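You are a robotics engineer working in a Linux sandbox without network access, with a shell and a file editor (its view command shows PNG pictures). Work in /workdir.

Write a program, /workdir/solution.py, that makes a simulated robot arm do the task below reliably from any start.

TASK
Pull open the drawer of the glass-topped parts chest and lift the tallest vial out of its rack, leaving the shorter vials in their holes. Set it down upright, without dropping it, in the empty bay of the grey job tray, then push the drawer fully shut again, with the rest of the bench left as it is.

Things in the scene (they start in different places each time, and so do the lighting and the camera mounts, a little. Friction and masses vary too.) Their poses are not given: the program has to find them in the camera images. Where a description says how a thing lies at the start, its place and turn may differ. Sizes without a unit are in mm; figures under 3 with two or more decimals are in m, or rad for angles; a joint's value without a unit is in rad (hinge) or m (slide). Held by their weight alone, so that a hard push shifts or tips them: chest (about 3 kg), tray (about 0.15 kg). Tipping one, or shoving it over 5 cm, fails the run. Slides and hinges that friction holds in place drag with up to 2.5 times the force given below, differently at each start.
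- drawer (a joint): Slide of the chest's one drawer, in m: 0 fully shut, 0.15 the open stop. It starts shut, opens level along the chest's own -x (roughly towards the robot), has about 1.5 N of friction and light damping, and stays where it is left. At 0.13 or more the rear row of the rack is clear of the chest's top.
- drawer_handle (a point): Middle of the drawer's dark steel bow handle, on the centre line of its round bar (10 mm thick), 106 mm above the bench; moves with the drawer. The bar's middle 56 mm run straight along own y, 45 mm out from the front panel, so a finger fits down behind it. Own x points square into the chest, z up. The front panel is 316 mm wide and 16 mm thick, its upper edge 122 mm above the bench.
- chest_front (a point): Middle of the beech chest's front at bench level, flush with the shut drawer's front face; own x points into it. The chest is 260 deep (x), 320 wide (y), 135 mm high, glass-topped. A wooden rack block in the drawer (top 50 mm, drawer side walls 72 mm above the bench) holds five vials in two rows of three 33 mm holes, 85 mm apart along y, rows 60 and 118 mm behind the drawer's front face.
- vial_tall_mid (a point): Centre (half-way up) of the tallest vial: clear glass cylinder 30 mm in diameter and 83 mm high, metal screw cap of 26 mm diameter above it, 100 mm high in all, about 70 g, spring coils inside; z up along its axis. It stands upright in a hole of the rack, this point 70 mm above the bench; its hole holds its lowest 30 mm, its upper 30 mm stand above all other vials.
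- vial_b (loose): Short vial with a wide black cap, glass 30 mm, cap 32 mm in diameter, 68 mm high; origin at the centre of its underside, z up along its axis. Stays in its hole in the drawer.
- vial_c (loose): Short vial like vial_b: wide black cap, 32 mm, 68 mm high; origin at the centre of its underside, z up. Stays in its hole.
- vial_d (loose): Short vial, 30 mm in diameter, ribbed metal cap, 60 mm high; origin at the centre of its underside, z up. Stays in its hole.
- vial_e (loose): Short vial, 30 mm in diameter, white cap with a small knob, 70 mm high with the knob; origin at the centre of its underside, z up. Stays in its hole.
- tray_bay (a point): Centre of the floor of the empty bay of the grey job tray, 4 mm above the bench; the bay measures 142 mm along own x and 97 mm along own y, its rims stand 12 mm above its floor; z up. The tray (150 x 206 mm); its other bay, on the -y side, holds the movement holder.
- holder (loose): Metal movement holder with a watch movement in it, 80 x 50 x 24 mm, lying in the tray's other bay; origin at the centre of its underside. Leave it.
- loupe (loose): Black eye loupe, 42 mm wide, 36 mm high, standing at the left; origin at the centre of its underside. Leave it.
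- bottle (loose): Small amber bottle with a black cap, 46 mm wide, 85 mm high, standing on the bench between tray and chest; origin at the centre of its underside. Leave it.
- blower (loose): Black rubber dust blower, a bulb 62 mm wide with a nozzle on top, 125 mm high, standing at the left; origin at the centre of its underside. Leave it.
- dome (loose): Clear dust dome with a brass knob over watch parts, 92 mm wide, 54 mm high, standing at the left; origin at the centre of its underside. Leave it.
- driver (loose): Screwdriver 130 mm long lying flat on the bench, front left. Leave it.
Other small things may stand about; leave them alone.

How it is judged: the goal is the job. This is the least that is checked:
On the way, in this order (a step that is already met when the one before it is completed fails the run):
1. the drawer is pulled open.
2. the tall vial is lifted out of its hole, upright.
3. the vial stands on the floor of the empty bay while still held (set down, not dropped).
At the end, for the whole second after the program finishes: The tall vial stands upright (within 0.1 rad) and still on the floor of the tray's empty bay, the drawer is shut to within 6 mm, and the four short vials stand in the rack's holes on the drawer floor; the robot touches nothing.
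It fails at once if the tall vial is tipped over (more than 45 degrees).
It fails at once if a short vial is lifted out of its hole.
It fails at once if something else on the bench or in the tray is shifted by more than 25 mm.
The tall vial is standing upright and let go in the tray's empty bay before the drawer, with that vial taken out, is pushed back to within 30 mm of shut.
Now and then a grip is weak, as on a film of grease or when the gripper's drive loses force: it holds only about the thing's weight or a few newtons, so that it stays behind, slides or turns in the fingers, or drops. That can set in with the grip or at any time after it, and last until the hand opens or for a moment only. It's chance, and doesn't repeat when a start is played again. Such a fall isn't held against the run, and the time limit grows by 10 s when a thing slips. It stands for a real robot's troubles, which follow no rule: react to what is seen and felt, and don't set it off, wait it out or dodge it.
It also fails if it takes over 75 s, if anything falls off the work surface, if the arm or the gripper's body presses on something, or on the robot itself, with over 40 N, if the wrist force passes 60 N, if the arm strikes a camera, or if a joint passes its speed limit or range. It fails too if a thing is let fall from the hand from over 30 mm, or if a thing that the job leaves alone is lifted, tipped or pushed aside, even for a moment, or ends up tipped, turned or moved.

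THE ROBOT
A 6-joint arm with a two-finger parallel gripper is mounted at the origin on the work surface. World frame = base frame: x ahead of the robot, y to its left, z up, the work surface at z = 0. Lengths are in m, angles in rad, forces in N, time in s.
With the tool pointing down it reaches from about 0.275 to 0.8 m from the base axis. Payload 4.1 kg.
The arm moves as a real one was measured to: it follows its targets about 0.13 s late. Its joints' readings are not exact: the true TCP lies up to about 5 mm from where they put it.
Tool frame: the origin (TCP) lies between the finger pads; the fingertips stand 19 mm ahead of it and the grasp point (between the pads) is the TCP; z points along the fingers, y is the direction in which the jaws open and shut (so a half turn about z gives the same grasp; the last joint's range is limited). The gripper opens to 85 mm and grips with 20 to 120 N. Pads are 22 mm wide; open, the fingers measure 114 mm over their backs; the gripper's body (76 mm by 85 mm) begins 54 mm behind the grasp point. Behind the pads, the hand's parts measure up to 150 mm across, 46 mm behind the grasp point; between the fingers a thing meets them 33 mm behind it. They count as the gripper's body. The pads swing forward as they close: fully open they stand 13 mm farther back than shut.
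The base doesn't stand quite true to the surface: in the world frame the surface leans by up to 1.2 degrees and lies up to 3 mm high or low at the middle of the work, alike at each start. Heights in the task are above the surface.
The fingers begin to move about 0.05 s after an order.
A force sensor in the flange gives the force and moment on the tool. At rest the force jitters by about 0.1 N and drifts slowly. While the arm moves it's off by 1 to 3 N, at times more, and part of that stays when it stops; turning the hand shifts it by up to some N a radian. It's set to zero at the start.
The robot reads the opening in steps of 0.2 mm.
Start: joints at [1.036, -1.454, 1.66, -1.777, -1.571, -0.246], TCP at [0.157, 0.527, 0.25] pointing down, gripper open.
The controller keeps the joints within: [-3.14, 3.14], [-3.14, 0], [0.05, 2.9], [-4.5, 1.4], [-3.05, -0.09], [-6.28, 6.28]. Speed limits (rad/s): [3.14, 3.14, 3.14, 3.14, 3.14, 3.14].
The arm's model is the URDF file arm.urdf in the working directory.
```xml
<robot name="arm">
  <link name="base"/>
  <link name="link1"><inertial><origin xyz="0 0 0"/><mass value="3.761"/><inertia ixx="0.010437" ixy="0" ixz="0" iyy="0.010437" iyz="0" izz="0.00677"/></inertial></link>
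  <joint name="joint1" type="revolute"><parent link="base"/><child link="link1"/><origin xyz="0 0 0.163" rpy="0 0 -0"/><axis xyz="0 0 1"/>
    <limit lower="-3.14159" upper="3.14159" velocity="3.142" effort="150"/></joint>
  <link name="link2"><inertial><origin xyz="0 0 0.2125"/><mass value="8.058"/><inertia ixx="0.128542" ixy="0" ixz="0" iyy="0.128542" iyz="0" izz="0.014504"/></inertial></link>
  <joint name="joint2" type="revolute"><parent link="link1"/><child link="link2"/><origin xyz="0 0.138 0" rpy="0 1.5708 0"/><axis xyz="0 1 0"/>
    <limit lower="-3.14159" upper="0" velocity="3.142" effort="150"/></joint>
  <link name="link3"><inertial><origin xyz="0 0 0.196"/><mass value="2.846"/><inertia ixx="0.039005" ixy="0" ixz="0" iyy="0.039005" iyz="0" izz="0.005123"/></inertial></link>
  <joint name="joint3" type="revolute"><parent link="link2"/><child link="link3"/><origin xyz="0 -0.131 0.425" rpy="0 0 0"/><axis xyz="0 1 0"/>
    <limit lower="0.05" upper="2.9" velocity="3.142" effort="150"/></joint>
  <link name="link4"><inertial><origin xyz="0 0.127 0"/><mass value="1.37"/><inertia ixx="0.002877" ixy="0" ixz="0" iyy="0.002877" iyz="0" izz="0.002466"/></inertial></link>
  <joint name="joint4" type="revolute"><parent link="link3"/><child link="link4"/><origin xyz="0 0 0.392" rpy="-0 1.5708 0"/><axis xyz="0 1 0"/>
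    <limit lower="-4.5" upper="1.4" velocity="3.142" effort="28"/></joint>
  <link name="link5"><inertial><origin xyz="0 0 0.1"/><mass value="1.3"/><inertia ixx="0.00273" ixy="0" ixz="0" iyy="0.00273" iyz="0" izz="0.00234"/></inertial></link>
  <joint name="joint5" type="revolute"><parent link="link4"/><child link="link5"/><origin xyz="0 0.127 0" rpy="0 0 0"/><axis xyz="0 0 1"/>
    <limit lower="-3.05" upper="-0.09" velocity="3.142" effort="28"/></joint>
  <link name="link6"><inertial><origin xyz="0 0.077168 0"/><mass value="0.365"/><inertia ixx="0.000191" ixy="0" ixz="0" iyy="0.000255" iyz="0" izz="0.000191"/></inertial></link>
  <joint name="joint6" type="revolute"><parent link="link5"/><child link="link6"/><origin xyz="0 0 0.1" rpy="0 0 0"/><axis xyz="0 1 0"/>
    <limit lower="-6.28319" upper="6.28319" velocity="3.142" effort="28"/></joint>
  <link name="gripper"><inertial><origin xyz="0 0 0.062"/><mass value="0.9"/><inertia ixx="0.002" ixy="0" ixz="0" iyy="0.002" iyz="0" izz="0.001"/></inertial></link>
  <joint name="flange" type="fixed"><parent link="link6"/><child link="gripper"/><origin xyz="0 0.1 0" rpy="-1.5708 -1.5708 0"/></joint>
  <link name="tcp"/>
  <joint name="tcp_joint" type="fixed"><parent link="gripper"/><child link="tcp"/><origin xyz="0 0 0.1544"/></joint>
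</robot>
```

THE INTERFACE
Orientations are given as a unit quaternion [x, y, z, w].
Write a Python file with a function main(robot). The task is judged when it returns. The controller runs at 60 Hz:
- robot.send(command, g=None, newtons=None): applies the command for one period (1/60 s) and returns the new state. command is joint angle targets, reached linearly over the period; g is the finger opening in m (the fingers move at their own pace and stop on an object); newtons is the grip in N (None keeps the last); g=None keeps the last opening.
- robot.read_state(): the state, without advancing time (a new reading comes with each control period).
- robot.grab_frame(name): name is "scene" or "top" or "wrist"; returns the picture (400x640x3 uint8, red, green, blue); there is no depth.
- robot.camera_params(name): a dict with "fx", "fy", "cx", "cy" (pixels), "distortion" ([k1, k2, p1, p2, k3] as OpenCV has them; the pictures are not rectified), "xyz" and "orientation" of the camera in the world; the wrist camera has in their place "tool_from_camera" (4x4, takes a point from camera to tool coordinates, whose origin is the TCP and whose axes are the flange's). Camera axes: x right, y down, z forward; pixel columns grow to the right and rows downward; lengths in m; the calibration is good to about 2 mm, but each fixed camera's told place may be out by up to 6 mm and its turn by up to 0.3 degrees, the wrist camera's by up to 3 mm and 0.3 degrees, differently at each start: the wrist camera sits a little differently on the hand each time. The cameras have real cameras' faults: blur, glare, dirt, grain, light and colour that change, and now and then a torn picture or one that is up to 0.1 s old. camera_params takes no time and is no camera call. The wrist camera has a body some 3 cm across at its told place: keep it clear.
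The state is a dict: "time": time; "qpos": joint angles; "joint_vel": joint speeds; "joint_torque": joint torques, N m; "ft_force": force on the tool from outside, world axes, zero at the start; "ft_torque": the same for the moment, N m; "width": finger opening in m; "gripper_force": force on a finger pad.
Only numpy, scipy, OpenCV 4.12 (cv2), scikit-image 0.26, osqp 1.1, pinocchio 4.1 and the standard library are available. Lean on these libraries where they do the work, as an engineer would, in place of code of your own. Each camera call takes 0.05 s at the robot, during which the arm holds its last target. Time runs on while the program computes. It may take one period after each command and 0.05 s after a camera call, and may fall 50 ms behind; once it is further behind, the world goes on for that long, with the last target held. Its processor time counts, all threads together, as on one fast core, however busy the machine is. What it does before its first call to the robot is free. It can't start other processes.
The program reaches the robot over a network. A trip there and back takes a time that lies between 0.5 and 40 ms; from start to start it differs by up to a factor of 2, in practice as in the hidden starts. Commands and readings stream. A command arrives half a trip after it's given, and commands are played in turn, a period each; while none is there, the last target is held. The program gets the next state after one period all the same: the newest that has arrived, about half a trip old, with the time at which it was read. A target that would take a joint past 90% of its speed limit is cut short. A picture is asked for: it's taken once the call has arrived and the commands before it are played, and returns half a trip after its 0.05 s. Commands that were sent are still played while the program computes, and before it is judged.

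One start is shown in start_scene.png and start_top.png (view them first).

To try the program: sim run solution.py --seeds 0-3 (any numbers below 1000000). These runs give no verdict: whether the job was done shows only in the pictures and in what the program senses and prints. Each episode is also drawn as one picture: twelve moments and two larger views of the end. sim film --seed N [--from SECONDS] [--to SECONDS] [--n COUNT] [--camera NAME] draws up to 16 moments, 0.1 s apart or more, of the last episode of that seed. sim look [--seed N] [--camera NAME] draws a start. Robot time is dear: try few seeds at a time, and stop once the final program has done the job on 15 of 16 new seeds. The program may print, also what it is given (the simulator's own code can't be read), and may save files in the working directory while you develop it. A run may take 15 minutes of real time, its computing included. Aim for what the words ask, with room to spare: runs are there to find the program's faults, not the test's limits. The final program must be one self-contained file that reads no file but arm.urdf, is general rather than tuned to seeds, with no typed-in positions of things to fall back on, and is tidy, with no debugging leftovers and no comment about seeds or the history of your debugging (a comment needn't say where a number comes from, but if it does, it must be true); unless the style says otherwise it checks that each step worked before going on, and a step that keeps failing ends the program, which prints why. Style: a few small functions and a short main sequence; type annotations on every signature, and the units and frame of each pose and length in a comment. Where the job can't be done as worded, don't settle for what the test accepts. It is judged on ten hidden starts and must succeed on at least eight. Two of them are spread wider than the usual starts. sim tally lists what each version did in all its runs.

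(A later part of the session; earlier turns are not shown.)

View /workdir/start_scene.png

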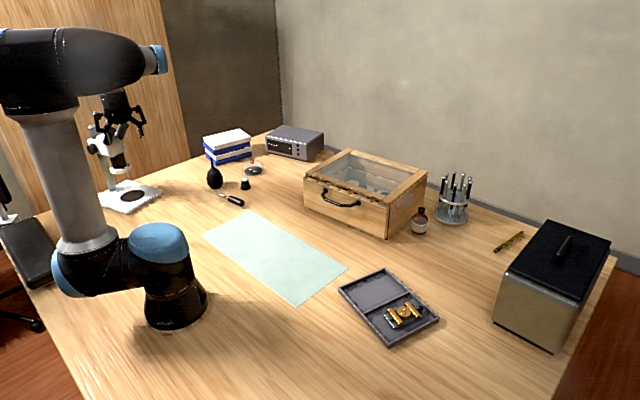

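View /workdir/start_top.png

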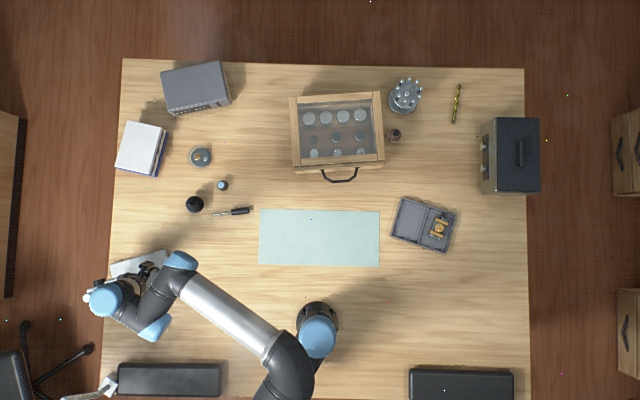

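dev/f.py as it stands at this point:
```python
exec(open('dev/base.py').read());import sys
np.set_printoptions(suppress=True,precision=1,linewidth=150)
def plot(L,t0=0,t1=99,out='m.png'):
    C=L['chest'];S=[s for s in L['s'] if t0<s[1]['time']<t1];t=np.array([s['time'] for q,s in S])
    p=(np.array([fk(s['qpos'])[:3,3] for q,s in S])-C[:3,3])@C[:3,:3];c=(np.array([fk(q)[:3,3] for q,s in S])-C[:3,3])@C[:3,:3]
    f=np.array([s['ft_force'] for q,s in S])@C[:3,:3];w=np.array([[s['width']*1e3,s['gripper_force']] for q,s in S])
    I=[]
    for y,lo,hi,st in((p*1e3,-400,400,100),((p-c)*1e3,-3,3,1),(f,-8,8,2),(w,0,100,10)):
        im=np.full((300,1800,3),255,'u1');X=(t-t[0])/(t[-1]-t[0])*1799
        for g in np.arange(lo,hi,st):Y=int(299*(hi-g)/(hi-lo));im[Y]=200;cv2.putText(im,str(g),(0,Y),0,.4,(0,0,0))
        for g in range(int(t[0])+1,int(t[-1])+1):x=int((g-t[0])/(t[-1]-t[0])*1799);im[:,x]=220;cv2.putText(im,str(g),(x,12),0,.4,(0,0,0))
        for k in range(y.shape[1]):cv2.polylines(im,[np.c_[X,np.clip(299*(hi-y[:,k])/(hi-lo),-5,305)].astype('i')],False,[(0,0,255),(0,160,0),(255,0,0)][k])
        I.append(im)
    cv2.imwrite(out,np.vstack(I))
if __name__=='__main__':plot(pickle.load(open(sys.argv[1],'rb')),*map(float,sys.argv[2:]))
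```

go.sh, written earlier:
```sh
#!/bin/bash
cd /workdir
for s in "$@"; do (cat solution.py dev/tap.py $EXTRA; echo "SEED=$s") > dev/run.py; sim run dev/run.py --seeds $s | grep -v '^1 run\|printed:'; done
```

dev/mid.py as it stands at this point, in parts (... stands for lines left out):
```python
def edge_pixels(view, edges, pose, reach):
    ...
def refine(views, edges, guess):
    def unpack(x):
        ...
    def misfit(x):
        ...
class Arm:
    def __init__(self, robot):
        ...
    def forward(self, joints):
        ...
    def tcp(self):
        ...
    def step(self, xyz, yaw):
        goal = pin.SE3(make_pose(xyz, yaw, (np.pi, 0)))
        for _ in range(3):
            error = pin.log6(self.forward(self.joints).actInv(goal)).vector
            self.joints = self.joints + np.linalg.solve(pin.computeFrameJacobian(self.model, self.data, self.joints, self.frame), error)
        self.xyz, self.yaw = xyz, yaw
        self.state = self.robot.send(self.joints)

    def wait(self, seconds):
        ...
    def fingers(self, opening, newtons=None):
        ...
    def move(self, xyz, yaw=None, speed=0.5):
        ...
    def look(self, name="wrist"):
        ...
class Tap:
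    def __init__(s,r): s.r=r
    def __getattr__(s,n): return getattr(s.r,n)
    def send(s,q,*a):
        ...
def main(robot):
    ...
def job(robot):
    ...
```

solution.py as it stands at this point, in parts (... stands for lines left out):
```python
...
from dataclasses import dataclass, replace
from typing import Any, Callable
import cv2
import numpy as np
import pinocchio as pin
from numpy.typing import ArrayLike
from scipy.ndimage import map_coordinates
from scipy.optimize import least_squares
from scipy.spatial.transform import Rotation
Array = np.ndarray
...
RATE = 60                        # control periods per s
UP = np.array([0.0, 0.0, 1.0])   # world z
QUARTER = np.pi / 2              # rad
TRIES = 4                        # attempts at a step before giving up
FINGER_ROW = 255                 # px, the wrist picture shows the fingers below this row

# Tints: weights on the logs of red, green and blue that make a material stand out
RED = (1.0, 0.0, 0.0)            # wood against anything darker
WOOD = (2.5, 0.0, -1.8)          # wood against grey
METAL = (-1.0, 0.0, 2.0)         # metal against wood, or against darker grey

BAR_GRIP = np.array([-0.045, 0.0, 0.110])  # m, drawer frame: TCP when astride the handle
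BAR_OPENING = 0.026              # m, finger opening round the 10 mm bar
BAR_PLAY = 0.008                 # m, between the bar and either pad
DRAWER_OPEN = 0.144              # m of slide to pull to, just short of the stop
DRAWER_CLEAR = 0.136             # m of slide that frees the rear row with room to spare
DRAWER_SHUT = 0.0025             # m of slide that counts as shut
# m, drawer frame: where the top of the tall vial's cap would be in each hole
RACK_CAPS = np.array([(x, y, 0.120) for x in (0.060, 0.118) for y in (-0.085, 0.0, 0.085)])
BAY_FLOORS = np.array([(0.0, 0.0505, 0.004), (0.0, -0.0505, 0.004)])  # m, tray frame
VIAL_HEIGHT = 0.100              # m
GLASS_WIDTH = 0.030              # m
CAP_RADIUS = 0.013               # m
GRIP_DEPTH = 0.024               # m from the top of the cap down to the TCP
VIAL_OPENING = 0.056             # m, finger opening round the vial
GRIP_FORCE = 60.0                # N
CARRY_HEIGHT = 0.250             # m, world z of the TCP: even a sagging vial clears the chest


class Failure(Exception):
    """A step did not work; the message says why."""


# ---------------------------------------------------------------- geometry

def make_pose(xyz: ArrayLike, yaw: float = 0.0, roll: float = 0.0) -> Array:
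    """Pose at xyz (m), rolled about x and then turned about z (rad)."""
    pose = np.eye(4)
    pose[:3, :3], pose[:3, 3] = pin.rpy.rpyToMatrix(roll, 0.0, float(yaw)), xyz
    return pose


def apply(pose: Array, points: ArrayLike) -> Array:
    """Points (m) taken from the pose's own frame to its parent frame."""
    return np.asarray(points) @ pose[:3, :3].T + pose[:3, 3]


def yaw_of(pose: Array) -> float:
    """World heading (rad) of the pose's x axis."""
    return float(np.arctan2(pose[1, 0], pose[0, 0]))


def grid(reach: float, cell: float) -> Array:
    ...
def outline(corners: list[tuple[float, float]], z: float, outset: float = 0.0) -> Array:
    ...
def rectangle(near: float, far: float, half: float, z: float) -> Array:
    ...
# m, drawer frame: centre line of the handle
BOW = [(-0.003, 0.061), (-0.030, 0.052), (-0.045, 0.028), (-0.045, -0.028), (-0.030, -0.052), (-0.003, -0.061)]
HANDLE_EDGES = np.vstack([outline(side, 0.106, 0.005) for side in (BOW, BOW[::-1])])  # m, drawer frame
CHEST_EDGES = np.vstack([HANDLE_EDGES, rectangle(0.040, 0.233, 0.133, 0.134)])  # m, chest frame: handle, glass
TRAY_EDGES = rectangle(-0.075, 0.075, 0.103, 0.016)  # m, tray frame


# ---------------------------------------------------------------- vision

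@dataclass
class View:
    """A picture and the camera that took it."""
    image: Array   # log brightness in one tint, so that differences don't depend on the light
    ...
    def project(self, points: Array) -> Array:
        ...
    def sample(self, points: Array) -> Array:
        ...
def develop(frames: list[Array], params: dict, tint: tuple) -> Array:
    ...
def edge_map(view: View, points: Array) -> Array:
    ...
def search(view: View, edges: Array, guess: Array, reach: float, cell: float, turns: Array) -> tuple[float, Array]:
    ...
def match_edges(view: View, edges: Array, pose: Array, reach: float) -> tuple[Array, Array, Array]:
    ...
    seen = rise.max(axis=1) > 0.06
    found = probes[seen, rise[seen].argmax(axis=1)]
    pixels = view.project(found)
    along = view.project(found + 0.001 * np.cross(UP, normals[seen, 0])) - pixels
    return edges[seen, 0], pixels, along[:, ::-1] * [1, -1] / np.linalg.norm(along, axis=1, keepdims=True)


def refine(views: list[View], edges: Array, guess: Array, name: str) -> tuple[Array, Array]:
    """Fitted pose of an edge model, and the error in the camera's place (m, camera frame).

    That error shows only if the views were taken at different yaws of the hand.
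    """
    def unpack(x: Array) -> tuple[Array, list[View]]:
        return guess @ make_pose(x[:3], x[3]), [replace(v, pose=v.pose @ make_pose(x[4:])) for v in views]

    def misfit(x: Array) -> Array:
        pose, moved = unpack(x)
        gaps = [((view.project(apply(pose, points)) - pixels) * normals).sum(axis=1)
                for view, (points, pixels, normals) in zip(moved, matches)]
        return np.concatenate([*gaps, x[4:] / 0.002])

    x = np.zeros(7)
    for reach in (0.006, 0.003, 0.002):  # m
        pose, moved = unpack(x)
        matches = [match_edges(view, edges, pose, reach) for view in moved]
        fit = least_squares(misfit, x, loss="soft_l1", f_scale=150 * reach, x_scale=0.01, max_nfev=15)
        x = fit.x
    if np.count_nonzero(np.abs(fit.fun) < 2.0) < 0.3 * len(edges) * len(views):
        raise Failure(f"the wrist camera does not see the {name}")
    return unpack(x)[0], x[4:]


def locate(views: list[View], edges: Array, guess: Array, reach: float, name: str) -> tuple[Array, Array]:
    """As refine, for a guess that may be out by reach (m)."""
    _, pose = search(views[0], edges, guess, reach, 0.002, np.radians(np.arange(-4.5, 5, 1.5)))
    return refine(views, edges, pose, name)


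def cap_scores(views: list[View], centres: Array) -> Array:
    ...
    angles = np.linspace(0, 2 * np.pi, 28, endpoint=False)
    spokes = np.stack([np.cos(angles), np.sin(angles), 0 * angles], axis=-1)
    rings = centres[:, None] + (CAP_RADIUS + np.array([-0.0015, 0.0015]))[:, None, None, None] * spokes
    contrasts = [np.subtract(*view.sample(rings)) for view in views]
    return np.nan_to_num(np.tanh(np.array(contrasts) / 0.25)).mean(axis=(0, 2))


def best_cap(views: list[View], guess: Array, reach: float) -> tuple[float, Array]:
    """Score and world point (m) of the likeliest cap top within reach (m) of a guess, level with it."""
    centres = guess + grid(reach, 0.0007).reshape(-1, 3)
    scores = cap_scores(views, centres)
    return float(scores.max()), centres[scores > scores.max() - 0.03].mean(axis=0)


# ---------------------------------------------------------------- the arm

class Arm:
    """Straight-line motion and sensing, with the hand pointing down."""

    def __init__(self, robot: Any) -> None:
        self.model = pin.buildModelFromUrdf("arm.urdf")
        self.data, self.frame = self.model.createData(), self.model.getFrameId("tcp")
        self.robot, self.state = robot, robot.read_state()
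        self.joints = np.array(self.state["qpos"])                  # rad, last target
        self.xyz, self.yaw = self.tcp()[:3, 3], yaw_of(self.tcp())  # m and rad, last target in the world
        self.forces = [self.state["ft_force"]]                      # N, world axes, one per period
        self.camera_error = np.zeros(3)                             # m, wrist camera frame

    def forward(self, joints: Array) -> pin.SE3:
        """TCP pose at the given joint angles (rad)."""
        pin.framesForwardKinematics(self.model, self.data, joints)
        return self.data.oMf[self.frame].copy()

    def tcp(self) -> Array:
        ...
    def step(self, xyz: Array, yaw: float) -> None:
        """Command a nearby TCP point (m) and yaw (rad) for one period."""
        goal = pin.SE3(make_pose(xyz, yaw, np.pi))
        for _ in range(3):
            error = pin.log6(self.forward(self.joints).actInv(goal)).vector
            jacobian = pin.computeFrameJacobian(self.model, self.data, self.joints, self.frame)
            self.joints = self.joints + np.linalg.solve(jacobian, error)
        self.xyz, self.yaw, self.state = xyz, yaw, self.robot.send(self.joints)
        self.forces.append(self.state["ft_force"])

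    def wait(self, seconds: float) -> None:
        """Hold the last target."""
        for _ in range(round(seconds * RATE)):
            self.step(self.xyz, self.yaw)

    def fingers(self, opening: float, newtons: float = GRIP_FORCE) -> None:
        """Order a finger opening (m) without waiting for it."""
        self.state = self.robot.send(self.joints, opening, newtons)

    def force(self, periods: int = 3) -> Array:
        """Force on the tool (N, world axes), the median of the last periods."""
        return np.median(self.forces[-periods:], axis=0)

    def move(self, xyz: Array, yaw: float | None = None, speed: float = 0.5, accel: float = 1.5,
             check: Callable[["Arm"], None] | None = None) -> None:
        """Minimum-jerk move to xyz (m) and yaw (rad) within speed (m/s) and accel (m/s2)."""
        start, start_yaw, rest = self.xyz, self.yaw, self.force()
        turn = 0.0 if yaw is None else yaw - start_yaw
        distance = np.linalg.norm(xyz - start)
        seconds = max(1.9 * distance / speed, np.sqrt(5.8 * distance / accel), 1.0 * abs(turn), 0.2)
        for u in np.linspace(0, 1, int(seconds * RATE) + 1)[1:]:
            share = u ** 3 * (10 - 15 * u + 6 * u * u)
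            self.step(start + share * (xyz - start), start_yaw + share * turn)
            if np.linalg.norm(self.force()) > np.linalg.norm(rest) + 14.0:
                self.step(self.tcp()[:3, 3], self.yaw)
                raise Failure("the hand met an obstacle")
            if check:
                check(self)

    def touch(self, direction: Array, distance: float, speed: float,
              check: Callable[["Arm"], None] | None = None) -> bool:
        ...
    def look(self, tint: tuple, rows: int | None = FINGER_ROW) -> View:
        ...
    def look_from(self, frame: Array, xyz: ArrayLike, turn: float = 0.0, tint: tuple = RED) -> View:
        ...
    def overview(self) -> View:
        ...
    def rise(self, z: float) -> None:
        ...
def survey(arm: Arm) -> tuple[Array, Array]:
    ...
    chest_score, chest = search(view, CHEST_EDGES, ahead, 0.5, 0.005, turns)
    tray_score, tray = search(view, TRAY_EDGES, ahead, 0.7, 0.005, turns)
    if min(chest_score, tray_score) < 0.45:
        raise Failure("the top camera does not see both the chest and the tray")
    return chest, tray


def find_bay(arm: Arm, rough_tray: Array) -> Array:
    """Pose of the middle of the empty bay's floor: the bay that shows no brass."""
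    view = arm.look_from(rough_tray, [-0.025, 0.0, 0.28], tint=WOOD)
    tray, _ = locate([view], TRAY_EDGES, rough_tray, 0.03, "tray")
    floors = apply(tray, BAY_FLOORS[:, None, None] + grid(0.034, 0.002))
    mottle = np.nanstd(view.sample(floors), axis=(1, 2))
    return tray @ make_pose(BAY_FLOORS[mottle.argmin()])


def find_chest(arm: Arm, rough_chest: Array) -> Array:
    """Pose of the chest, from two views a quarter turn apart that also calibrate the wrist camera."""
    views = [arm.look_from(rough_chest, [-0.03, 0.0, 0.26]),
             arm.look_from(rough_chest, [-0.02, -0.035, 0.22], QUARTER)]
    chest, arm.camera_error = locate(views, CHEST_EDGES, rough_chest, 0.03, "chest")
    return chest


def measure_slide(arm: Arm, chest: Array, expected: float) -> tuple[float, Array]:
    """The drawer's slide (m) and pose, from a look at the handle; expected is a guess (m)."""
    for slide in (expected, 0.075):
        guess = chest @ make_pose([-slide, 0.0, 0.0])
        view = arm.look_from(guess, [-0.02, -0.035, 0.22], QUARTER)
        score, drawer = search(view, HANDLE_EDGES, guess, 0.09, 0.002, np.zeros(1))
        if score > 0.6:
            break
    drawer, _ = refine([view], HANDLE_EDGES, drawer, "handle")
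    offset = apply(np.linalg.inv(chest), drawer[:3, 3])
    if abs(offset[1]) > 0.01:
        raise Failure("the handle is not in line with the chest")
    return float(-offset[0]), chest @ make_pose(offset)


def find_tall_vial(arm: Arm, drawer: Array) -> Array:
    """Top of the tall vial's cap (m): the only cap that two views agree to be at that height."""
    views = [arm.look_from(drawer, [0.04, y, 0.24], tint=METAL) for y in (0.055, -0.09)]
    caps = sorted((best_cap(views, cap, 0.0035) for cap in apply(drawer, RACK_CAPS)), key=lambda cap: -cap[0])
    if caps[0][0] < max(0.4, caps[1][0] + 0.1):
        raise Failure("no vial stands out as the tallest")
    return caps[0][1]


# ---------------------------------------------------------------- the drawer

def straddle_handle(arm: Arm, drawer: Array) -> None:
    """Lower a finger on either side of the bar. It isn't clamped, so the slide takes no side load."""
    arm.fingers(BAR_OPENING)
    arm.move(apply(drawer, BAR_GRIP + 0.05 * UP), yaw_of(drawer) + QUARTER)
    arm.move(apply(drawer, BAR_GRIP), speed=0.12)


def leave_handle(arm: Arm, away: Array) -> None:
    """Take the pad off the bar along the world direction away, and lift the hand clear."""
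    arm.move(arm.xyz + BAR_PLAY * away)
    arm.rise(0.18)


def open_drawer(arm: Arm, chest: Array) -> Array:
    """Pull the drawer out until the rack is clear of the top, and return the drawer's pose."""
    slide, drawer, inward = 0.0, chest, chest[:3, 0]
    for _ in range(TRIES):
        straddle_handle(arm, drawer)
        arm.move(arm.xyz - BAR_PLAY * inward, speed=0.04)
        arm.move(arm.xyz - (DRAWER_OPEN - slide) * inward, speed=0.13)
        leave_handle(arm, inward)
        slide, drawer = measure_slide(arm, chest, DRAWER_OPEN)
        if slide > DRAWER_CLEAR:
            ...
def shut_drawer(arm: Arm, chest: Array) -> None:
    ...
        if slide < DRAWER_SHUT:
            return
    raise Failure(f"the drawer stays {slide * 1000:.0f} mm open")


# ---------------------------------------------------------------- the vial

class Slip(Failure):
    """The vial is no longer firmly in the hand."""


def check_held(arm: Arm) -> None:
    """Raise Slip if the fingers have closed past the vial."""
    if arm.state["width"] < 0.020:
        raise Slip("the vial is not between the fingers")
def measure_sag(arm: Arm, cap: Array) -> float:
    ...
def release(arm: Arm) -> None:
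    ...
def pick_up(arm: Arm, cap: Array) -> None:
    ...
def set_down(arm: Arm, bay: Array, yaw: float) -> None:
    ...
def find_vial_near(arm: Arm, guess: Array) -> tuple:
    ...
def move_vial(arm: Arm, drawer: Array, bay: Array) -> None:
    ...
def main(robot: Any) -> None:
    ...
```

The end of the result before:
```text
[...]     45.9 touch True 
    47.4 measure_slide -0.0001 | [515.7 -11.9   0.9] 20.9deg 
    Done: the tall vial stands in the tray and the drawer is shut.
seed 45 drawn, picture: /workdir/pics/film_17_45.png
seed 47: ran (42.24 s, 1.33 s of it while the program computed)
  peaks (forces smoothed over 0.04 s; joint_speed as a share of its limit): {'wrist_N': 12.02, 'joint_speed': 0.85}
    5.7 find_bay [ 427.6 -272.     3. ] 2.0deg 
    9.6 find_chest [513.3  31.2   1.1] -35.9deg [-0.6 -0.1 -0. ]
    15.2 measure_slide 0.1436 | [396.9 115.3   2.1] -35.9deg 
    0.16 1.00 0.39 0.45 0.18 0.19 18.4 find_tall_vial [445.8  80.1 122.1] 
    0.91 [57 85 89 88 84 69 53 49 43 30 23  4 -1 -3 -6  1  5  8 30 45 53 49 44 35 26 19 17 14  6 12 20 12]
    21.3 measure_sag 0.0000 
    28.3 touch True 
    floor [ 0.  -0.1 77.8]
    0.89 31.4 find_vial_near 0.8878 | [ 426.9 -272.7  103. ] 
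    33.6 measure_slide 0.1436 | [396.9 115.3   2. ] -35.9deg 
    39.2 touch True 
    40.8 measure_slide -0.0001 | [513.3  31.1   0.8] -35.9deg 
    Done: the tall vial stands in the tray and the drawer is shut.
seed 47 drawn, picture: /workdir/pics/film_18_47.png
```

```bash
cd /workdir; cat > dev/t3.py <<'E'
import sys;sys.path.insert(0,'.')
from solution import *
import pickle
np.set_printoptions(suppress=True,precision=1,linewidth=190)
I=[]
for s in (20,23,39,33,18,47,2,11,13,34,37,38,45):
    L=pickle.load(open(f'data/s{s}.pkl','rb'));v=L['views'][0]
    bay=L['calls'][0][3];g=bay@make_pose(-BAY_FLOORS[0])
    V=View(develop([v[1]],v[2],WOOD)[:255],v[2],v[3])
    im=cv2.resize(np.clip(np.exp(np.dstack([develop([v[1]],v[2],t) for t in np.eye(3)[::-1]]))-30,0,255).astype('u1')[:255,170:490],None,fx=2,fy=2)
    for u in V.project(apply(g,TRAY_EDGES[:,0])):cv2.circle(im,(int((u[0]-170)*2+1),int(u[1]*2+1)),1,(0,0,255),-1)
    I.append(im);z=g[2,3];g[2,3]=0;o=[]
    for t in (RED,WOOD,(2,0,-2),(2,0,-1)):
        V=View(develop([v[1]],v[2],t)[:255],v[2],v[3]);o.append(locate([V],TRAY_EDGES,g,.03,'t')[0][2,3]*1e3)
    print(s,round(z*1e3),np.array(o))
cv2.imwrite('m2.png',np.vstack([np.hstack(I[i:i+3]) for i in (0,3)]))
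E
python3 dev/t3.py; python3 dev/f.py data/s39.pkl 19 38
```

View /workdir/m2.png

View /workdir/m.png

```text
20 -16 [-10.4 -16.    2.1 -10.2]
23 -15 [ -8.7 -14.5   3.3  -8.6]
39 -14 [ -9.4 -15.3   0.4 -11.7]
33 -13 [-13.5 -13.   -0.6 -15. ]
18 -3 [ 2.  -2.7  3.5 -1.1]
47 -1 [-12.9   0.1  -1.5 -13. ]
2 -12 [-11.5  -6.6   0.3 -11.6]
11 -10 [-10.2  -9.5  -0.6 -18.1]
13 -16 [  0.4 -10.4   2.1 -15.5]
34 -9 [-10.6  -9.5  -0.5 -17.1]
37 -7 [ 2.4 -6.9 -1.   1.5]
38 -4 [ -2.1  -4.6   1.6 -16.5]
45 -5 [ 5.9 -4.9  0.7 -3.8]
```

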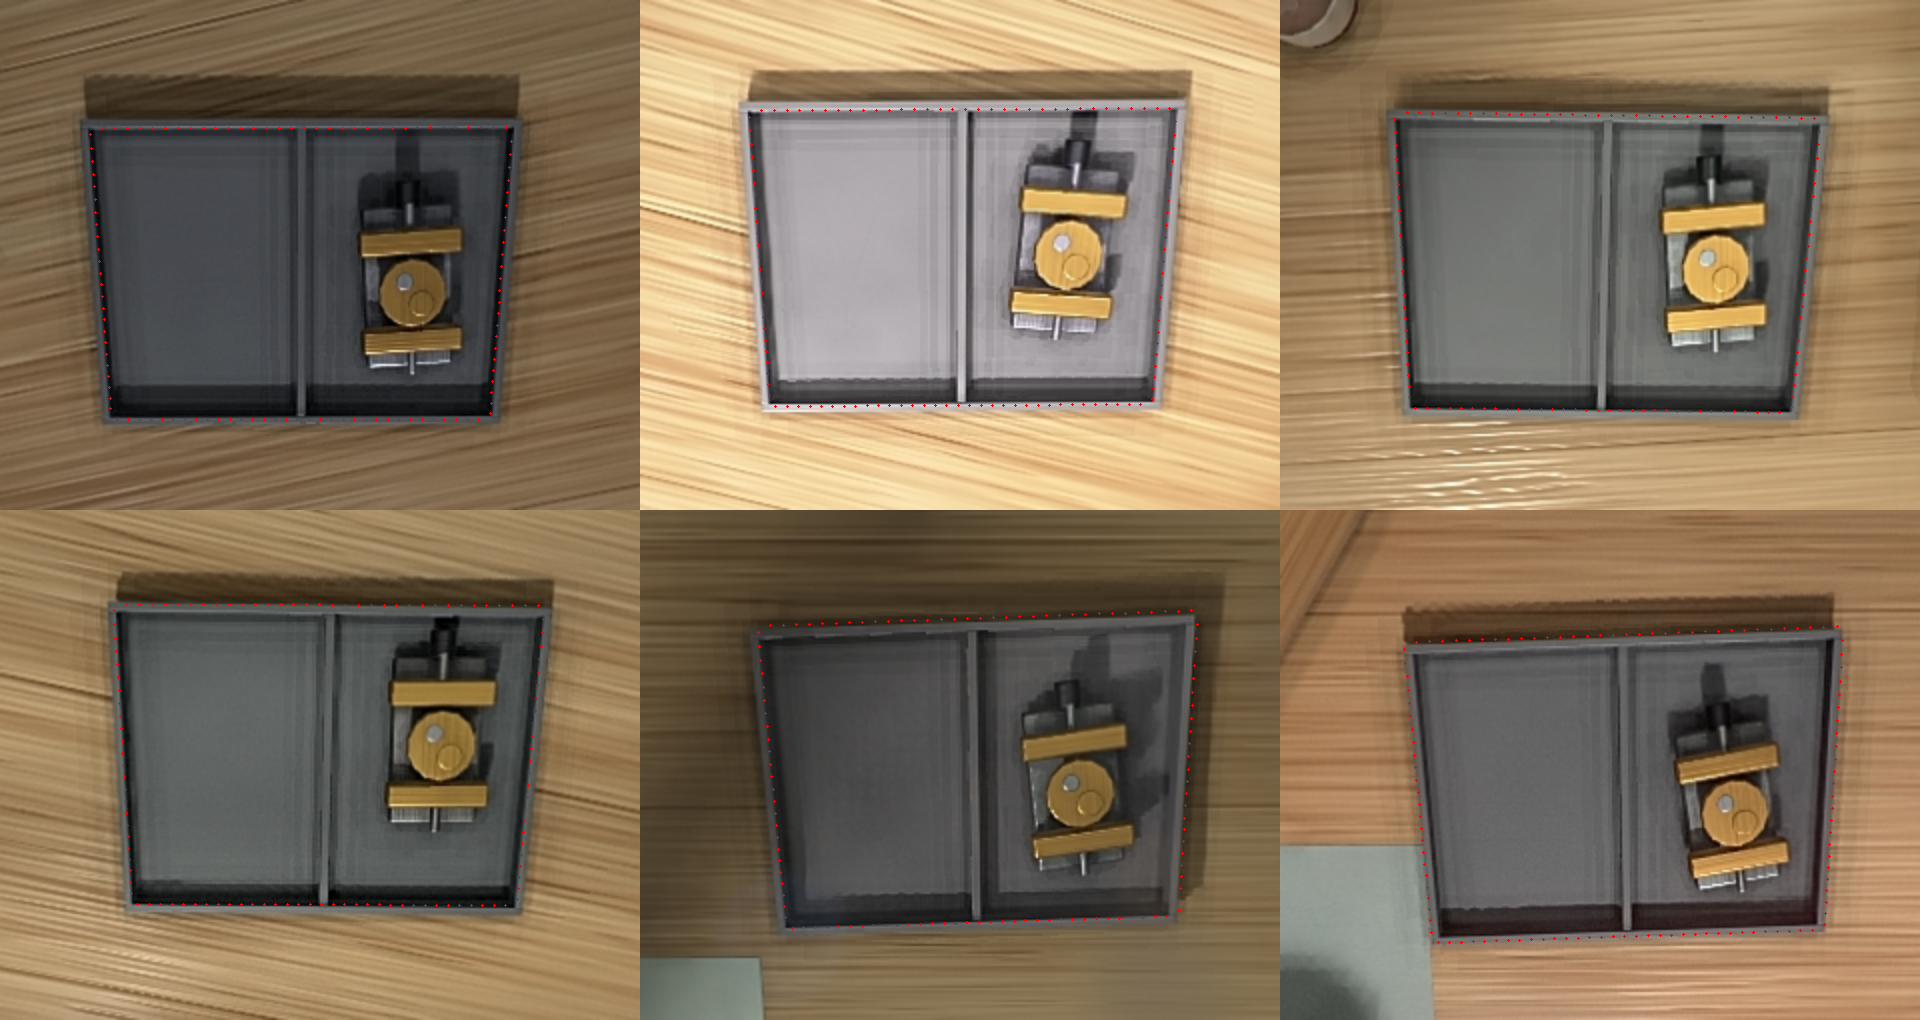

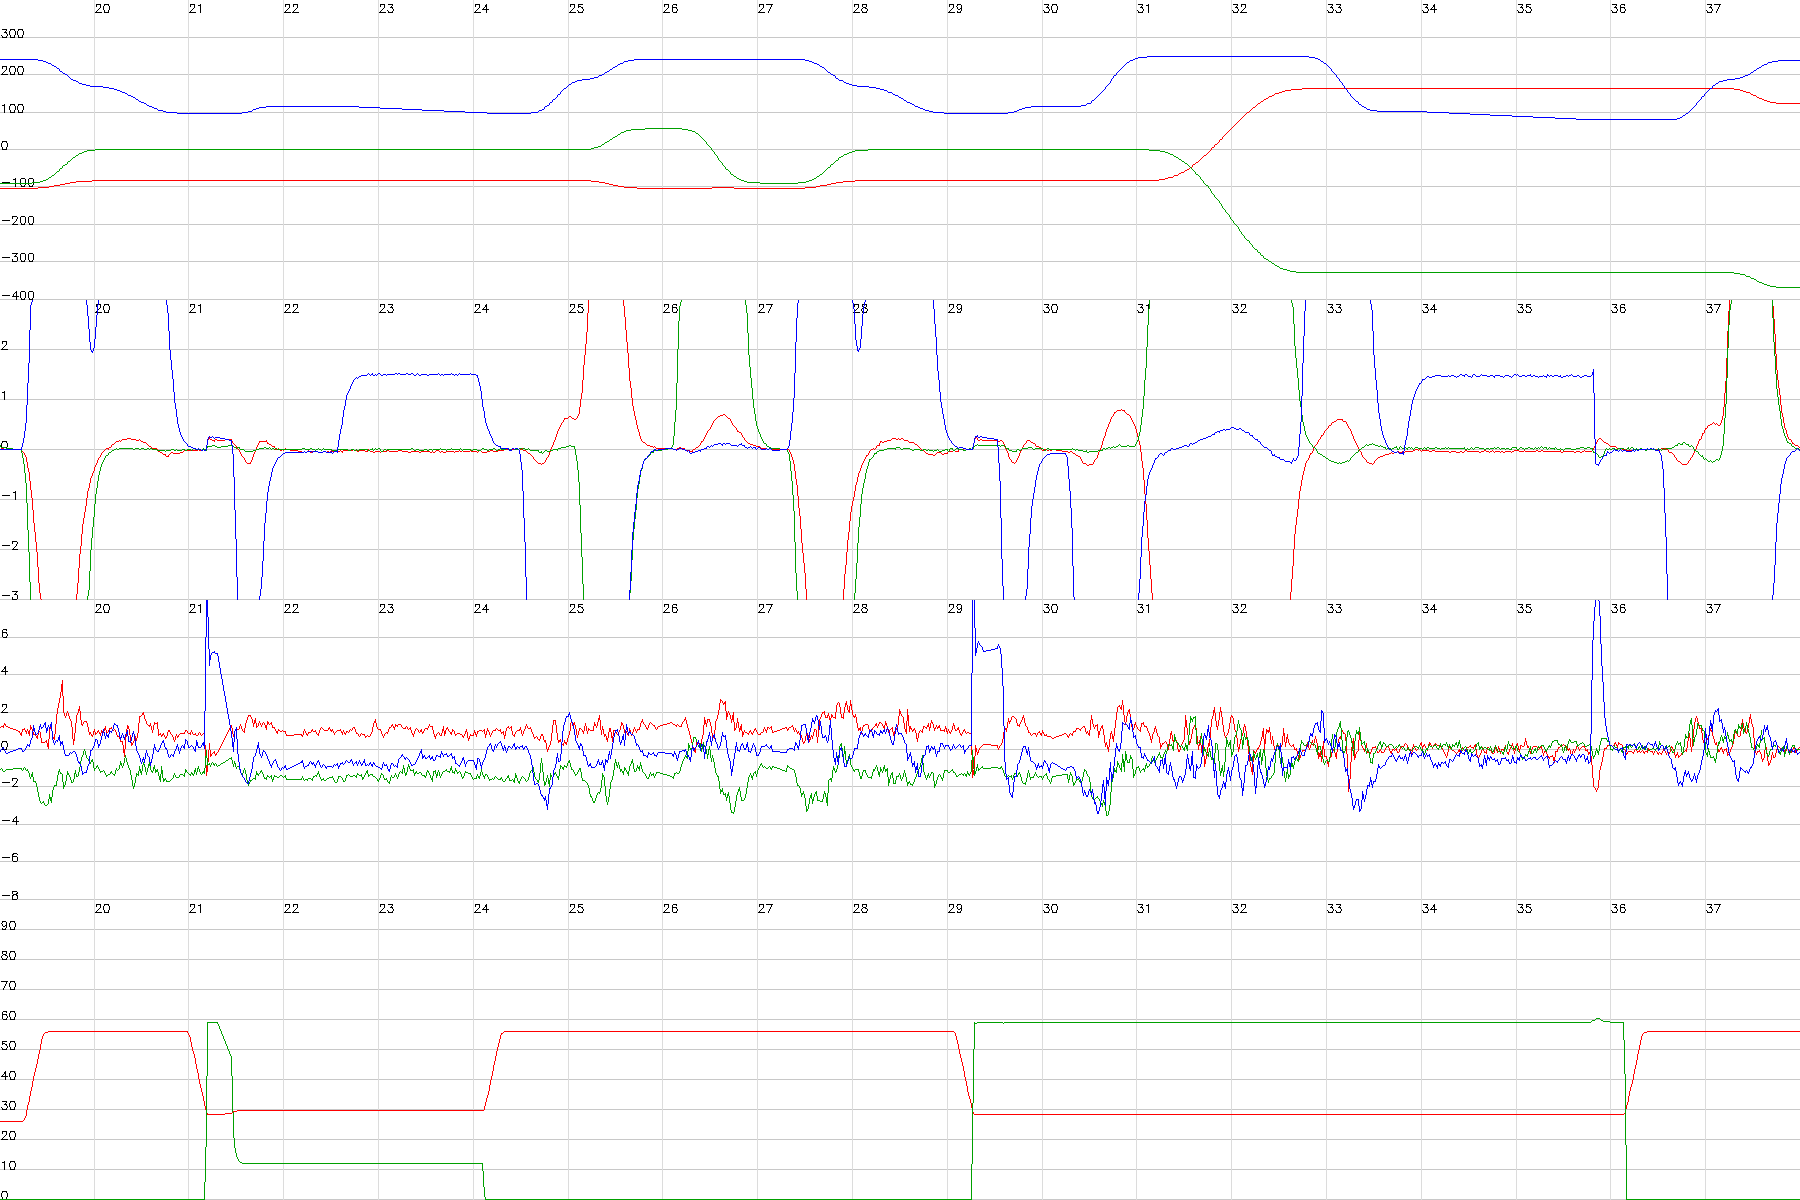

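```bash
cd /workdir; head -7 dev/e1.py > dev/e2.py; cat >> dev/e2.py <<'E'
rep("WOOD = (2.5, 0.0, -1.8) ","WOOD = (2.0, 0.0, -2.0) ")
rep("GLASS_WIDTH = 0.030              # m\n","")
rep("GRIP_FORCE = 60.0                # N\n","GRIP_FORCE = 60.0                # N\nTRIAL_LIFT = 0.018               # m, leaves the vial's foot in its hole\n")
rep('''    """A step did not work; the message says why."""
''','''    """A step did not work; the message says why."""


class Slip(Failure):
    """The vial is not firmly in the hand."""


def retry(step: Callable[..., Any], *args: Any) -> Any:
    """Result of step(*args), which is tried again if it fails."""
    for _ in range(TRIES - 1):
        try:
            return step(*args)
        except Failure as failure:
            print(f"Trying again: {failure}.")
    return step(*args)
''')
between("def best_cap","# ------",'''def best_cap(views: list[View], guess: Array, reach: float) -> tuple[float, Array]:
    """Score and world point (m) of the likeliest cap top within reach (m) of a guess, level with it."""
    centres = guess + grid(reach, 0.0007).reshape(-1, 3)
    scores = cap_scores(views, centres)
    return float(scores.max()), centres[scores > scores.max() - 0.03].mean(axis=0)


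''')
rep('''        self.camera_error = np''','''        self.opening, self.squeeze = self.state["width"], GRIP_FORCE  # m and N, ordered of the fingers
        self.camera_error = np''')
between('        self.joints = np.array(self.state["qpos"]) ','    def forward','''        self.joints = np.array(self.state["qpos"])                    # rad, last target
        self.xyz, self.yaw = self.tcp()[:3, 3], yaw_of(self.tcp())    # m and rad, last target in the world
        self.opening, self.squeeze = self.state["width"], GRIP_FORCE  # m and N, sent with every target
        self.forces = [self.state["ft_force"]]                        # N, world axes, one per period
        self.camera_error = np.zeros(3)                               # m, wrist camera frame

''')
rep("self.xyz, self.yaw, self.state = xyz, yaw, self.robot.send(self.joints)","self.xyz, self.yaw = xyz, yaw\n        self.state = self.robot.send(self.joints, self.opening, self.squeeze)")
between("    def fingers(","    def force(","")
rep('''        seconds = max(1.9 * distance / speed, np.sqrt(5.8 * distance / accel), 1.0 * abs(turn), 0.2)
''','''        wrist_turn = turn - np.arctan2(xyz[1], xyz[0]) + np.arctan2(start[1], start[0])  # rad
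        seconds = max(1.9 * distance / speed, np.sqrt(5.8 * distance / accel), 1.9 * abs(wrist_turn) / TURN_SPEED, 0.2)
''')
rep("TRIES = 4 ","TURN_SPEED = 2.2                 # rad/s, at most, of the last joint\nTRIES = 4 ")
between("def find_bay","def find_chest",'''def find_bay(arm: Arm, rough_tray: Array) -> Array:
    """Pose of the middle of the empty bay's floor: the bay of more even colour."""
    view = arm.look_from(rough_tray, [-0.025, 0.0, 0.28], tint=WOOD)
    try:
        tray, _ = locate([view], TRAY_EDGES, rough_tray, "tray")
    except Failure:  # glare can wash the colour out of the bench
        tray, _ = locate([arm.look(RED)], TRAY_EDGES, rough_tray, "tray")
    floors = apply(tray, BAY_FLOORS[:, None, None] + grid(0.034, 0.002))
    return tray @ make_pose(BAY_FLOORS[np.nanstd(view.sample(floors), axis=(1, 2)).argmin()])


''')
rep("guess: Array, reach: float, name: str)","guess: Array, name: str)")
rep("that may be out by reach (m).","that may be out by up to 0.03 m.")
rep("edges, guess, reach, 0.002, np.radians","edges, guess, 0.03, 0.002, np.radians")
rep('rough_chest, 0.03, "chest"','rough_chest, "chest"')
between("    for slide in (expected","    drawer, _ = refine",'''    guess = chest @ make_pose([-expected, 0.0, 0.0])
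    view = arm.look_from(guess, HANDLE_LOOKOUT, QUARTER)
    _, drawer = search(view, HANDLE_EDGES, guess, 0.16, 0.002, np.zeros(1))
''')
rep('''[-0.03, 0.0, 0.26]),
             arm.look_from(rough_chest, [-0.02, -0.035, 0.22], QUARTER)]''','''[-0.03, 0.0, 0.26]), arm.look_from(rough_chest, HANDLE_LOOKOUT, QUARTER)]''')
rep("BAR_GRIP = np.array([-0.045, 0.0, 0.110])  #","HANDLE_LOOKOUT = (-0.02, -0.035, 0.22)     # m, drawer frame: TCP when looking at the handle\nBAR_GRIP = np.array([-0.045, 0.0, 0.110])  #")
rep('''    return caps[0][1]
''','''    return caps[0][1]


def over_drawer(drawer: Array, points: Array) -> Array:
    """Whether world points (m) lie above the part of the drawer that is out of the chest."""
    local = apply(np.linalg.inv(drawer), points)
    return (local[..., 0] > 0) & (local[..., 0] < 0.16) & (np.abs(local[..., 1]) < 0.16)


def over_bay(bay: Array, point: Array) -> bool:
    """Whether a vial at this world point (m) is well inside the bay's rims."""
    return bool(np.all(np.abs(apply(np.linalg.inv(bay), point)[:2]) < [0.045, 0.023]))


def find_vial_near(arm: Arm, drawer: Array, bay: Array, spot: Array) -> Array:
    """Top of the cap (m) of the tall vial standing near a world spot (m): in or on the rack, or on bench or tray."""
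    here = make_pose(spot * [1, 1, 0], arm.yaw)
    views = [arm.look_from(here, [-0.035, y, 0.29], tint=METAL) for y in (0.05, -0.08)]
    around = here[:3, 3] + grid(0.07, 0.002).reshape(-1, 3)
    inside = over_drawer(drawer, around)
    centres = np.vstack([apply(drawer, RACK_CAPS[:, None, None] + grid(0.002, 0.002)).reshape(-1, 3),
                         around[inside] + (drawer[2, 3] + RACK_TOP + VIAL_HEIGHT) * UP,
                         around[~inside] + (bay[2, 3] - 0.002 + VIAL_HEIGHT) * UP])
    score, cap = best_cap(views, centres[cap_scores(views, centres).argmax()], 0.002)
    if score < 0.55:
        raise Failure("the tall vial is not seen standing near where it left the hand")
    return cap
''')
rep("VIAL_HEIGHT = 0.100 ","RACK_TOP = 0.050                 # m, z in the drawer frame\nVIAL_HEIGHT = 0.100 ")
between("def straddle_handle","# -------------",'''def slide_drawer(arm: Arm, drawer: Array, travel: float, direction: Array) -> None:
    """Straddle the bar and take the drawer travel (m) along a world direction.

    The bar isn't clamped, so that an error in the path puts little side load on the chest.
    """
    arm.opening = BAR_OPENING
    arm.move(apply(drawer, BAR_GRIP + 0.05 * UP), yaw_of(drawer) + QUARTER)
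    arm.move(apply(drawer, BAR_GRIP), speed=0.12)
    arm.move(arm.xyz + (BAR_PLAY + min(travel, 0.002)) * direction, speed=0.035)
    arm.move(arm.xyz + max(travel - 0.002, 0.0) * direction, speed=0.13)


def leave_handle(arm: Arm, away: Array) -> None:
    """Take the pad off the bar along the world direction away, and lift the hand clear."""
    arm.move(arm.xyz + BAR_PLAY * away)
    arm.rise(0.18)


def open_drawer(arm: Arm, chest: Array) -> Array:
    """Pull the drawer out until the rack is clear of the top, and return the drawer's pose."""
    slide, drawer, inward = 0.0, chest, chest[:3, 0]
    for _ in range(TRIES):
        slide_drawer(arm, drawer, DRAWER_OPEN - slide, -inward)
        leave_handle(arm, inward)
        slide, drawer = retry(measure_slide, arm, chest, DRAWER_OPEN)
        if slide > DRAWER_CLEAR:
            return drawer
    raise Failure(f"the drawer opens only {slide * 1000:.0f} mm")


def shut_drawer(arm: Arm, chest: Array) -> None:
    """Push the drawer in until its stop is felt, and see that it is shut."""
    inward = chest[:3, 0]
    slide, drawer = retry(measure_slide, arm, chest, DRAWER_OPEN)
    for _ in range(TRIES):
        slide_drawer(arm, drawer, slide - 0.005, inward)
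        arm.touch(inward, 0.010, 0.005)
        leave_handle(arm, -inward)
        slide, drawer = retry(measure_slide, arm, chest, 0.0)
        if slide < DRAWER_SHUT:
            return
    raise Failure(f"the drawer stays {slide * 1000:.0f} mm open")


''')
i=s.index("class Slip(Failure):\n    \"\"\"The vial is no longer")
s=s[:i]+'''def watch_grip(arm: Arm) -> None:
    """Squeeze harder if the grip's force fades; raise Slip if the fingers have closed past the vial."""
    if arm.state["width"] < 0.020:
        raise Slip("the vial is not between the fingers")
    if arm.state["gripper_force"] < GRIP_FORCE / 2:
        arm.squeeze = 2 * GRIP_FORCE


def measure_sag(arm: Arm, cap: Array) -> float:
    """How far (m) the cap in the hand is seen to be below the world point (m) where it should be."""
    sags = np.arange(-0.002, TRIAL_LIFT + 0.004, 0.0005)
    scores = cap_scores([arm.look(METAL, None)], cap - sags[:, None] * UP)
    doubt = 0.15 * (sags > SAG_LIMIT)  # the glass's shoulder looks a little like a lower cap
    return float(sags[np.argmax(scores - doubt)])


def pick_up(arm: Arm, cap: Array, yaw: float) -> None:
    """Grip the vial below the top of its cap (m) with the hand at yaw (rad); see that it follows a short lift."""
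    arm.opening, arm.squeeze = VIAL_OPENING, GRIP_FORCE
    arm.move(np.array([*cap[:2], max(cap[2] + 0.045, 0.17)]), yaw)
    arm.move(cap - GRIP_DEPTH * UP, speed=0.15)
    arm.wait(0.15)
    arm.opening = 0.0
    _, seen = best_cap([arm.look(METAL, None)], cap, 0.005)
    watch_grip(arm)
    arm.move(arm.xyz + TRIAL_LIFT * UP)
    if measure_sag(arm, seen + TRIAL_LIFT * UP) > SAG_LIMIT or arm.state["gripper_force"] < arm.squeeze / 2:
        arm.touch(-UP, TRIAL_LIFT, LOWERING_SPEED)
        raise Slip("the grip is weak")


def carry(arm: Arm, bay: Array, yaw: float) -> None:
    """Take the vial over the bay, turning the hand to yaw (rad); stop high enough for one that has sagged."""
    arm.move(np.array([*arm.xyz[:2], CARRY_HEIGHT]), check=watch_grip)
    arm.move(np.array([*bay[:2, 3], CARRY_HEIGHT]), yaw, accel=0.8, check=watch_grip)
    arm.move(apply(bay, (VIAL_HEIGHT - GRIP_DEPTH + 0.040) * UP), check=watch_grip)


def set_down(arm: Arm, bay: Array) -> None:
    """Lower the vial until the floor is felt where it was seen, or twice at the same height."""
    standing, last = bay[2, 3] + VIAL_HEIGHT - GRIP_DEPTH, np.inf  # m, world z of the TCP
    while arm.touch(-UP, arm.xyz[2] - standing + 0.012, LOWERING_SPEED, watch_grip):
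        if arm.xyz[2] < standing + 0.005 or arm.xyz[2] > last - 0.001:
            return
        last = arm.xyz[2]
    raise Slip("the bay's floor was not felt")


def let_go(arm: Arm) -> None:
    """Open the fingers."""
    arm.opening = VIAL_OPENING
    arm.wait(0.35)


def move_vial(arm: Arm, drawer: Array, bay: Array) -> None:
    """Stand the tall vial in the bay; whenever it slips, find it and grip it afresh."""
    cap = retry(find_tall_vial, arm, drawer)
    along_row, along_chest = yaw_of(drawer), yaw_of(drawer) + QUARTER  # rad: which way the jaws open
    for _ in range(TRIES):
        placed = False
        try:
            pick_up(arm, cap, along_row if over_drawer(drawer, cap) else along_chest)
            if not over_bay(bay, cap):
                carry(arm, bay, along_chest)
            set_down(arm, bay)
            placed = True
        except Slip as slip:
            print(f"Gripping again: {slip}.")
        spot = arm.tcp()[:3, 3]
        let_go(arm)
        if placed and best_cap([arm.look(METAL, None)], spot + GRIP_DEPTH * UP, 0.005)[0] > 0.45:
            return
        arm.rise(0.29)
        cap = retry(find_vial_near, arm, drawer, bay, spot)
        if placed and over_bay(bay, cap):
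            return
    raise Failure("the vial keeps slipping")


def main(robot: Any) -> None:
    """Do the job, or print why it could not be done."""
    arm = Arm(robot)
    try:
        rough_chest, rough_tray = retry(survey, arm)
        arm.rise(0.35)
        chest = retry(find_chest, arm, rough_chest)
        drawer = open_drawer(arm, chest)
        bay = retry(find_bay, arm, rough_tray)
        move_vial(arm, drawer, bay)
        arm.rise(0.20)
        shut_drawer(arm, chest)
        print("Done: the tall vial stands in the tray and the drawer is shut.")
    except Failure as failure:
        print(f"Stopped: {failure}.")
'''
rep("CARRY_HEIGHT = 0.250 ","SAG_LIMIT = 0.004                # m the vial may seem to slide on that lift\nLOWERING_SPEED = 0.012           # m/s, while feeling for the floor\nCARRY_HEIGHT = 0.250 ")
open('solution.py','w').write(s)
E
python3 dev/e2.py
cat > dev/inj.py <<'E'

# ---- development only: part the fingers briefly to exercise the recovery branches
_send=Tap.send;INJ={'n':0}
def _s(s,q,g=None,n=None):
    if LOG['s'] and g==0.0 and INJ['n']==0 and LOG['s'][-1][1]['gripper_force']>30:
        p=ARM.xyz;bay=[c[3] for c in LOG['calls'] if c[0]=='find_bay'][0];d=np.linalg.norm(p[:2]-bay[:2,3])
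        if [d>.1 and p[2]>.17, d<.001 and p[2]<.108, d<.012, d<.09][SEED%4]:INJ['n']=1;print('INJECT',_now())
    if 0<INJ['n']<14:INJ['n']+=1;g=.032
    return _send(s,q,g,n)
Tap.send=_s
_init=Arm.__init__
def _i(s,r):
    global ARM;ARM=s;_init(s,r)
Arm.__init__=_i
E
EXTRA=dev/inj.py dev/go.sh 24 25 26 27
```

```text
seed 24: ran (45.51 s, 1.44 s of it while the program computed)
  peaks (forces smoothed over 0.04 s; joint_speed as a share of its limit): {'wrist_N': 10.79, 'joint_speed': 0.72}
    6.5 find_chest [555.6  85.9   1.3] 24.1deg [2.5 1.  0.2]
    12.1 measure_slide 0.1434 | [424.5  27.6   1.6] 24.1deg 
    13.9 find_bay [ 530.7 -259.4    3.7] -1.1deg 
    0.94 0.31 0.11 0.45 0.29 0.16 17.1 find_tall_vial [513.6 -26.  121.6] 
    0.91 19.9 measure_sag 0.0010 
    INJECT 20.3167
    Gripping again: the vial is not between the fingers.
    0.96 23.4 find_vial_near [514.4 -25.8 121.6] 
    0.94 26.5 measure_sag -0.0005 
    33.8 touch True 
    0.54 36.6 measure_slide 0.1434 | [424.5  27.6   1.5] 24.1deg 
    42.5 touch True 
    44.0 measure_slide -0.0001 | [555.6  86.    1.9] 24.1deg 
    Done: the tall vial stands in the tray and the drawer is shut.
seed 24 drawn, picture: /workdir/pics/film_19_24.png
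seed 25: ran (41.99 s, 1.35 s of it while the program computed)
  peaks (forces smoothed over 0.04 s; joint_speed as a share of its limit): {'wrist_N': 19.06, 'joint_speed': 0.67}
    6.4 find_chest [516.7  63.1   2.7] -9.4deg [ 2.1 -2.4 -0.2]
    12.1 measure_slide 0.1434 | [375.2  86.5   2.9] -9.4deg 
    14.3 find_bay [ 580.  -299.2    3.3] -3.0deg 
    0.14 1.00 0.32 0.50 0.19 0.08 17.9 find_tall_vial [434.4  76.7 122.9] 
    0.91 20.8 measure_sag -0.0005 
    INJECT 25.6083
    26.2 touch True 
    27.0 touch True 
    0.22 0.80 30.7 find_vial_near [ 563.5 -301.   101.3] 
    33.1 measure_slide 0.1435 | [375.1  86.5   2.7] -9.4deg 
    39.0 touch True 
    40.5 measure_slide 0.0002 | [516.5  63.1   2.2] -9.4deg 
    Done: the tall vial stands in the tray and the drawer is shut.
seed 25 drawn, picture: /workdir/pics/film_20_25.png
seed 26: ran (33.77 s, 1.43 s of it while the program computed)
  peaks (forces smoothed over 0.04 s; joint_speed as a share of its limit): {'wrist_N': 5.51, 'joint_speed': 0.7}
    6.6 find_chest [563.6  50.6   2. ] 16.9deg [ 0.6 -4.3 -0.2]
    12.2 measure_slide 0.1435 | [426.5   8.4   1.8] 16.9deg 
    13.9 find_bay [ 463.1 -236.     4. ] -1.2deg 
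    0.19 0.14 0.19 0.95 0.16 0.23 16.9 find_tall_vial [564.3 -37.8 121.8] 
    0.74 19.8 measure_sag 0.0000 
    INJECT 22.025
    Gripping again: the vial is not between the fingers.
    0.34 Trying again: the tall vial is not seen standing near where it left the hand.
    0.34 Trying again: the tall vial is not seen standing near where it left the hand.
    0.34 Trying again: the tall vial is not seen standing near where it left the hand.
    0.34 Stopped: the tall vial is not seen standing near where it left the hand.
seed 26 drawn, picture: /workdir/pics/film_21_26.png
seed 27: ran (42.31 s, 1.49 s of it while the program computed)
  peaks (forces smoothed over 0.04 s; joint_speed as a share of its limit): {'wrist_N': 5.59, 'joint_speed': 0.68}
    6.5 find_chest [555.4  67.6   1.5] -23.5deg [-2.5 -0.7 -0.1]
    12.2 measure_slide 0.1435 | [423.7 124.6   2.7] -23.5deg 
    14.2 find_bay [ 549.9 -235.7    4.1] -1.9deg 
    0.99 0.16 0.10 0.47 0.24 0.15 17.7 find_tall_vial [445.3  22.7 122.7] 
    0.86 20.4 measure_sag -0.0005 
    22.4 touch False 
    Gripping again: the grip is weak.
    0.98 25.6 find_vial_near [444.7  22.2 122.7] 
    0.86 28.7 measure_sag 0.0000 
    INJECT 30.5667
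    Gripping again: the vial is not between the fingers.
    0.47 Trying again: the tall vial is not seen standing near where it left the hand.
    0.39 Trying again: the tall vial is not seen standing near where it left the hand.
    0.39 Trying again: the tall vial is not seen standing near where it left the hand.
    0.40 Stopped: the tall vial is not seen standing near where it left the hand.
seed 27 drawn, picture: /workdir/pics/film_22_27.png
```

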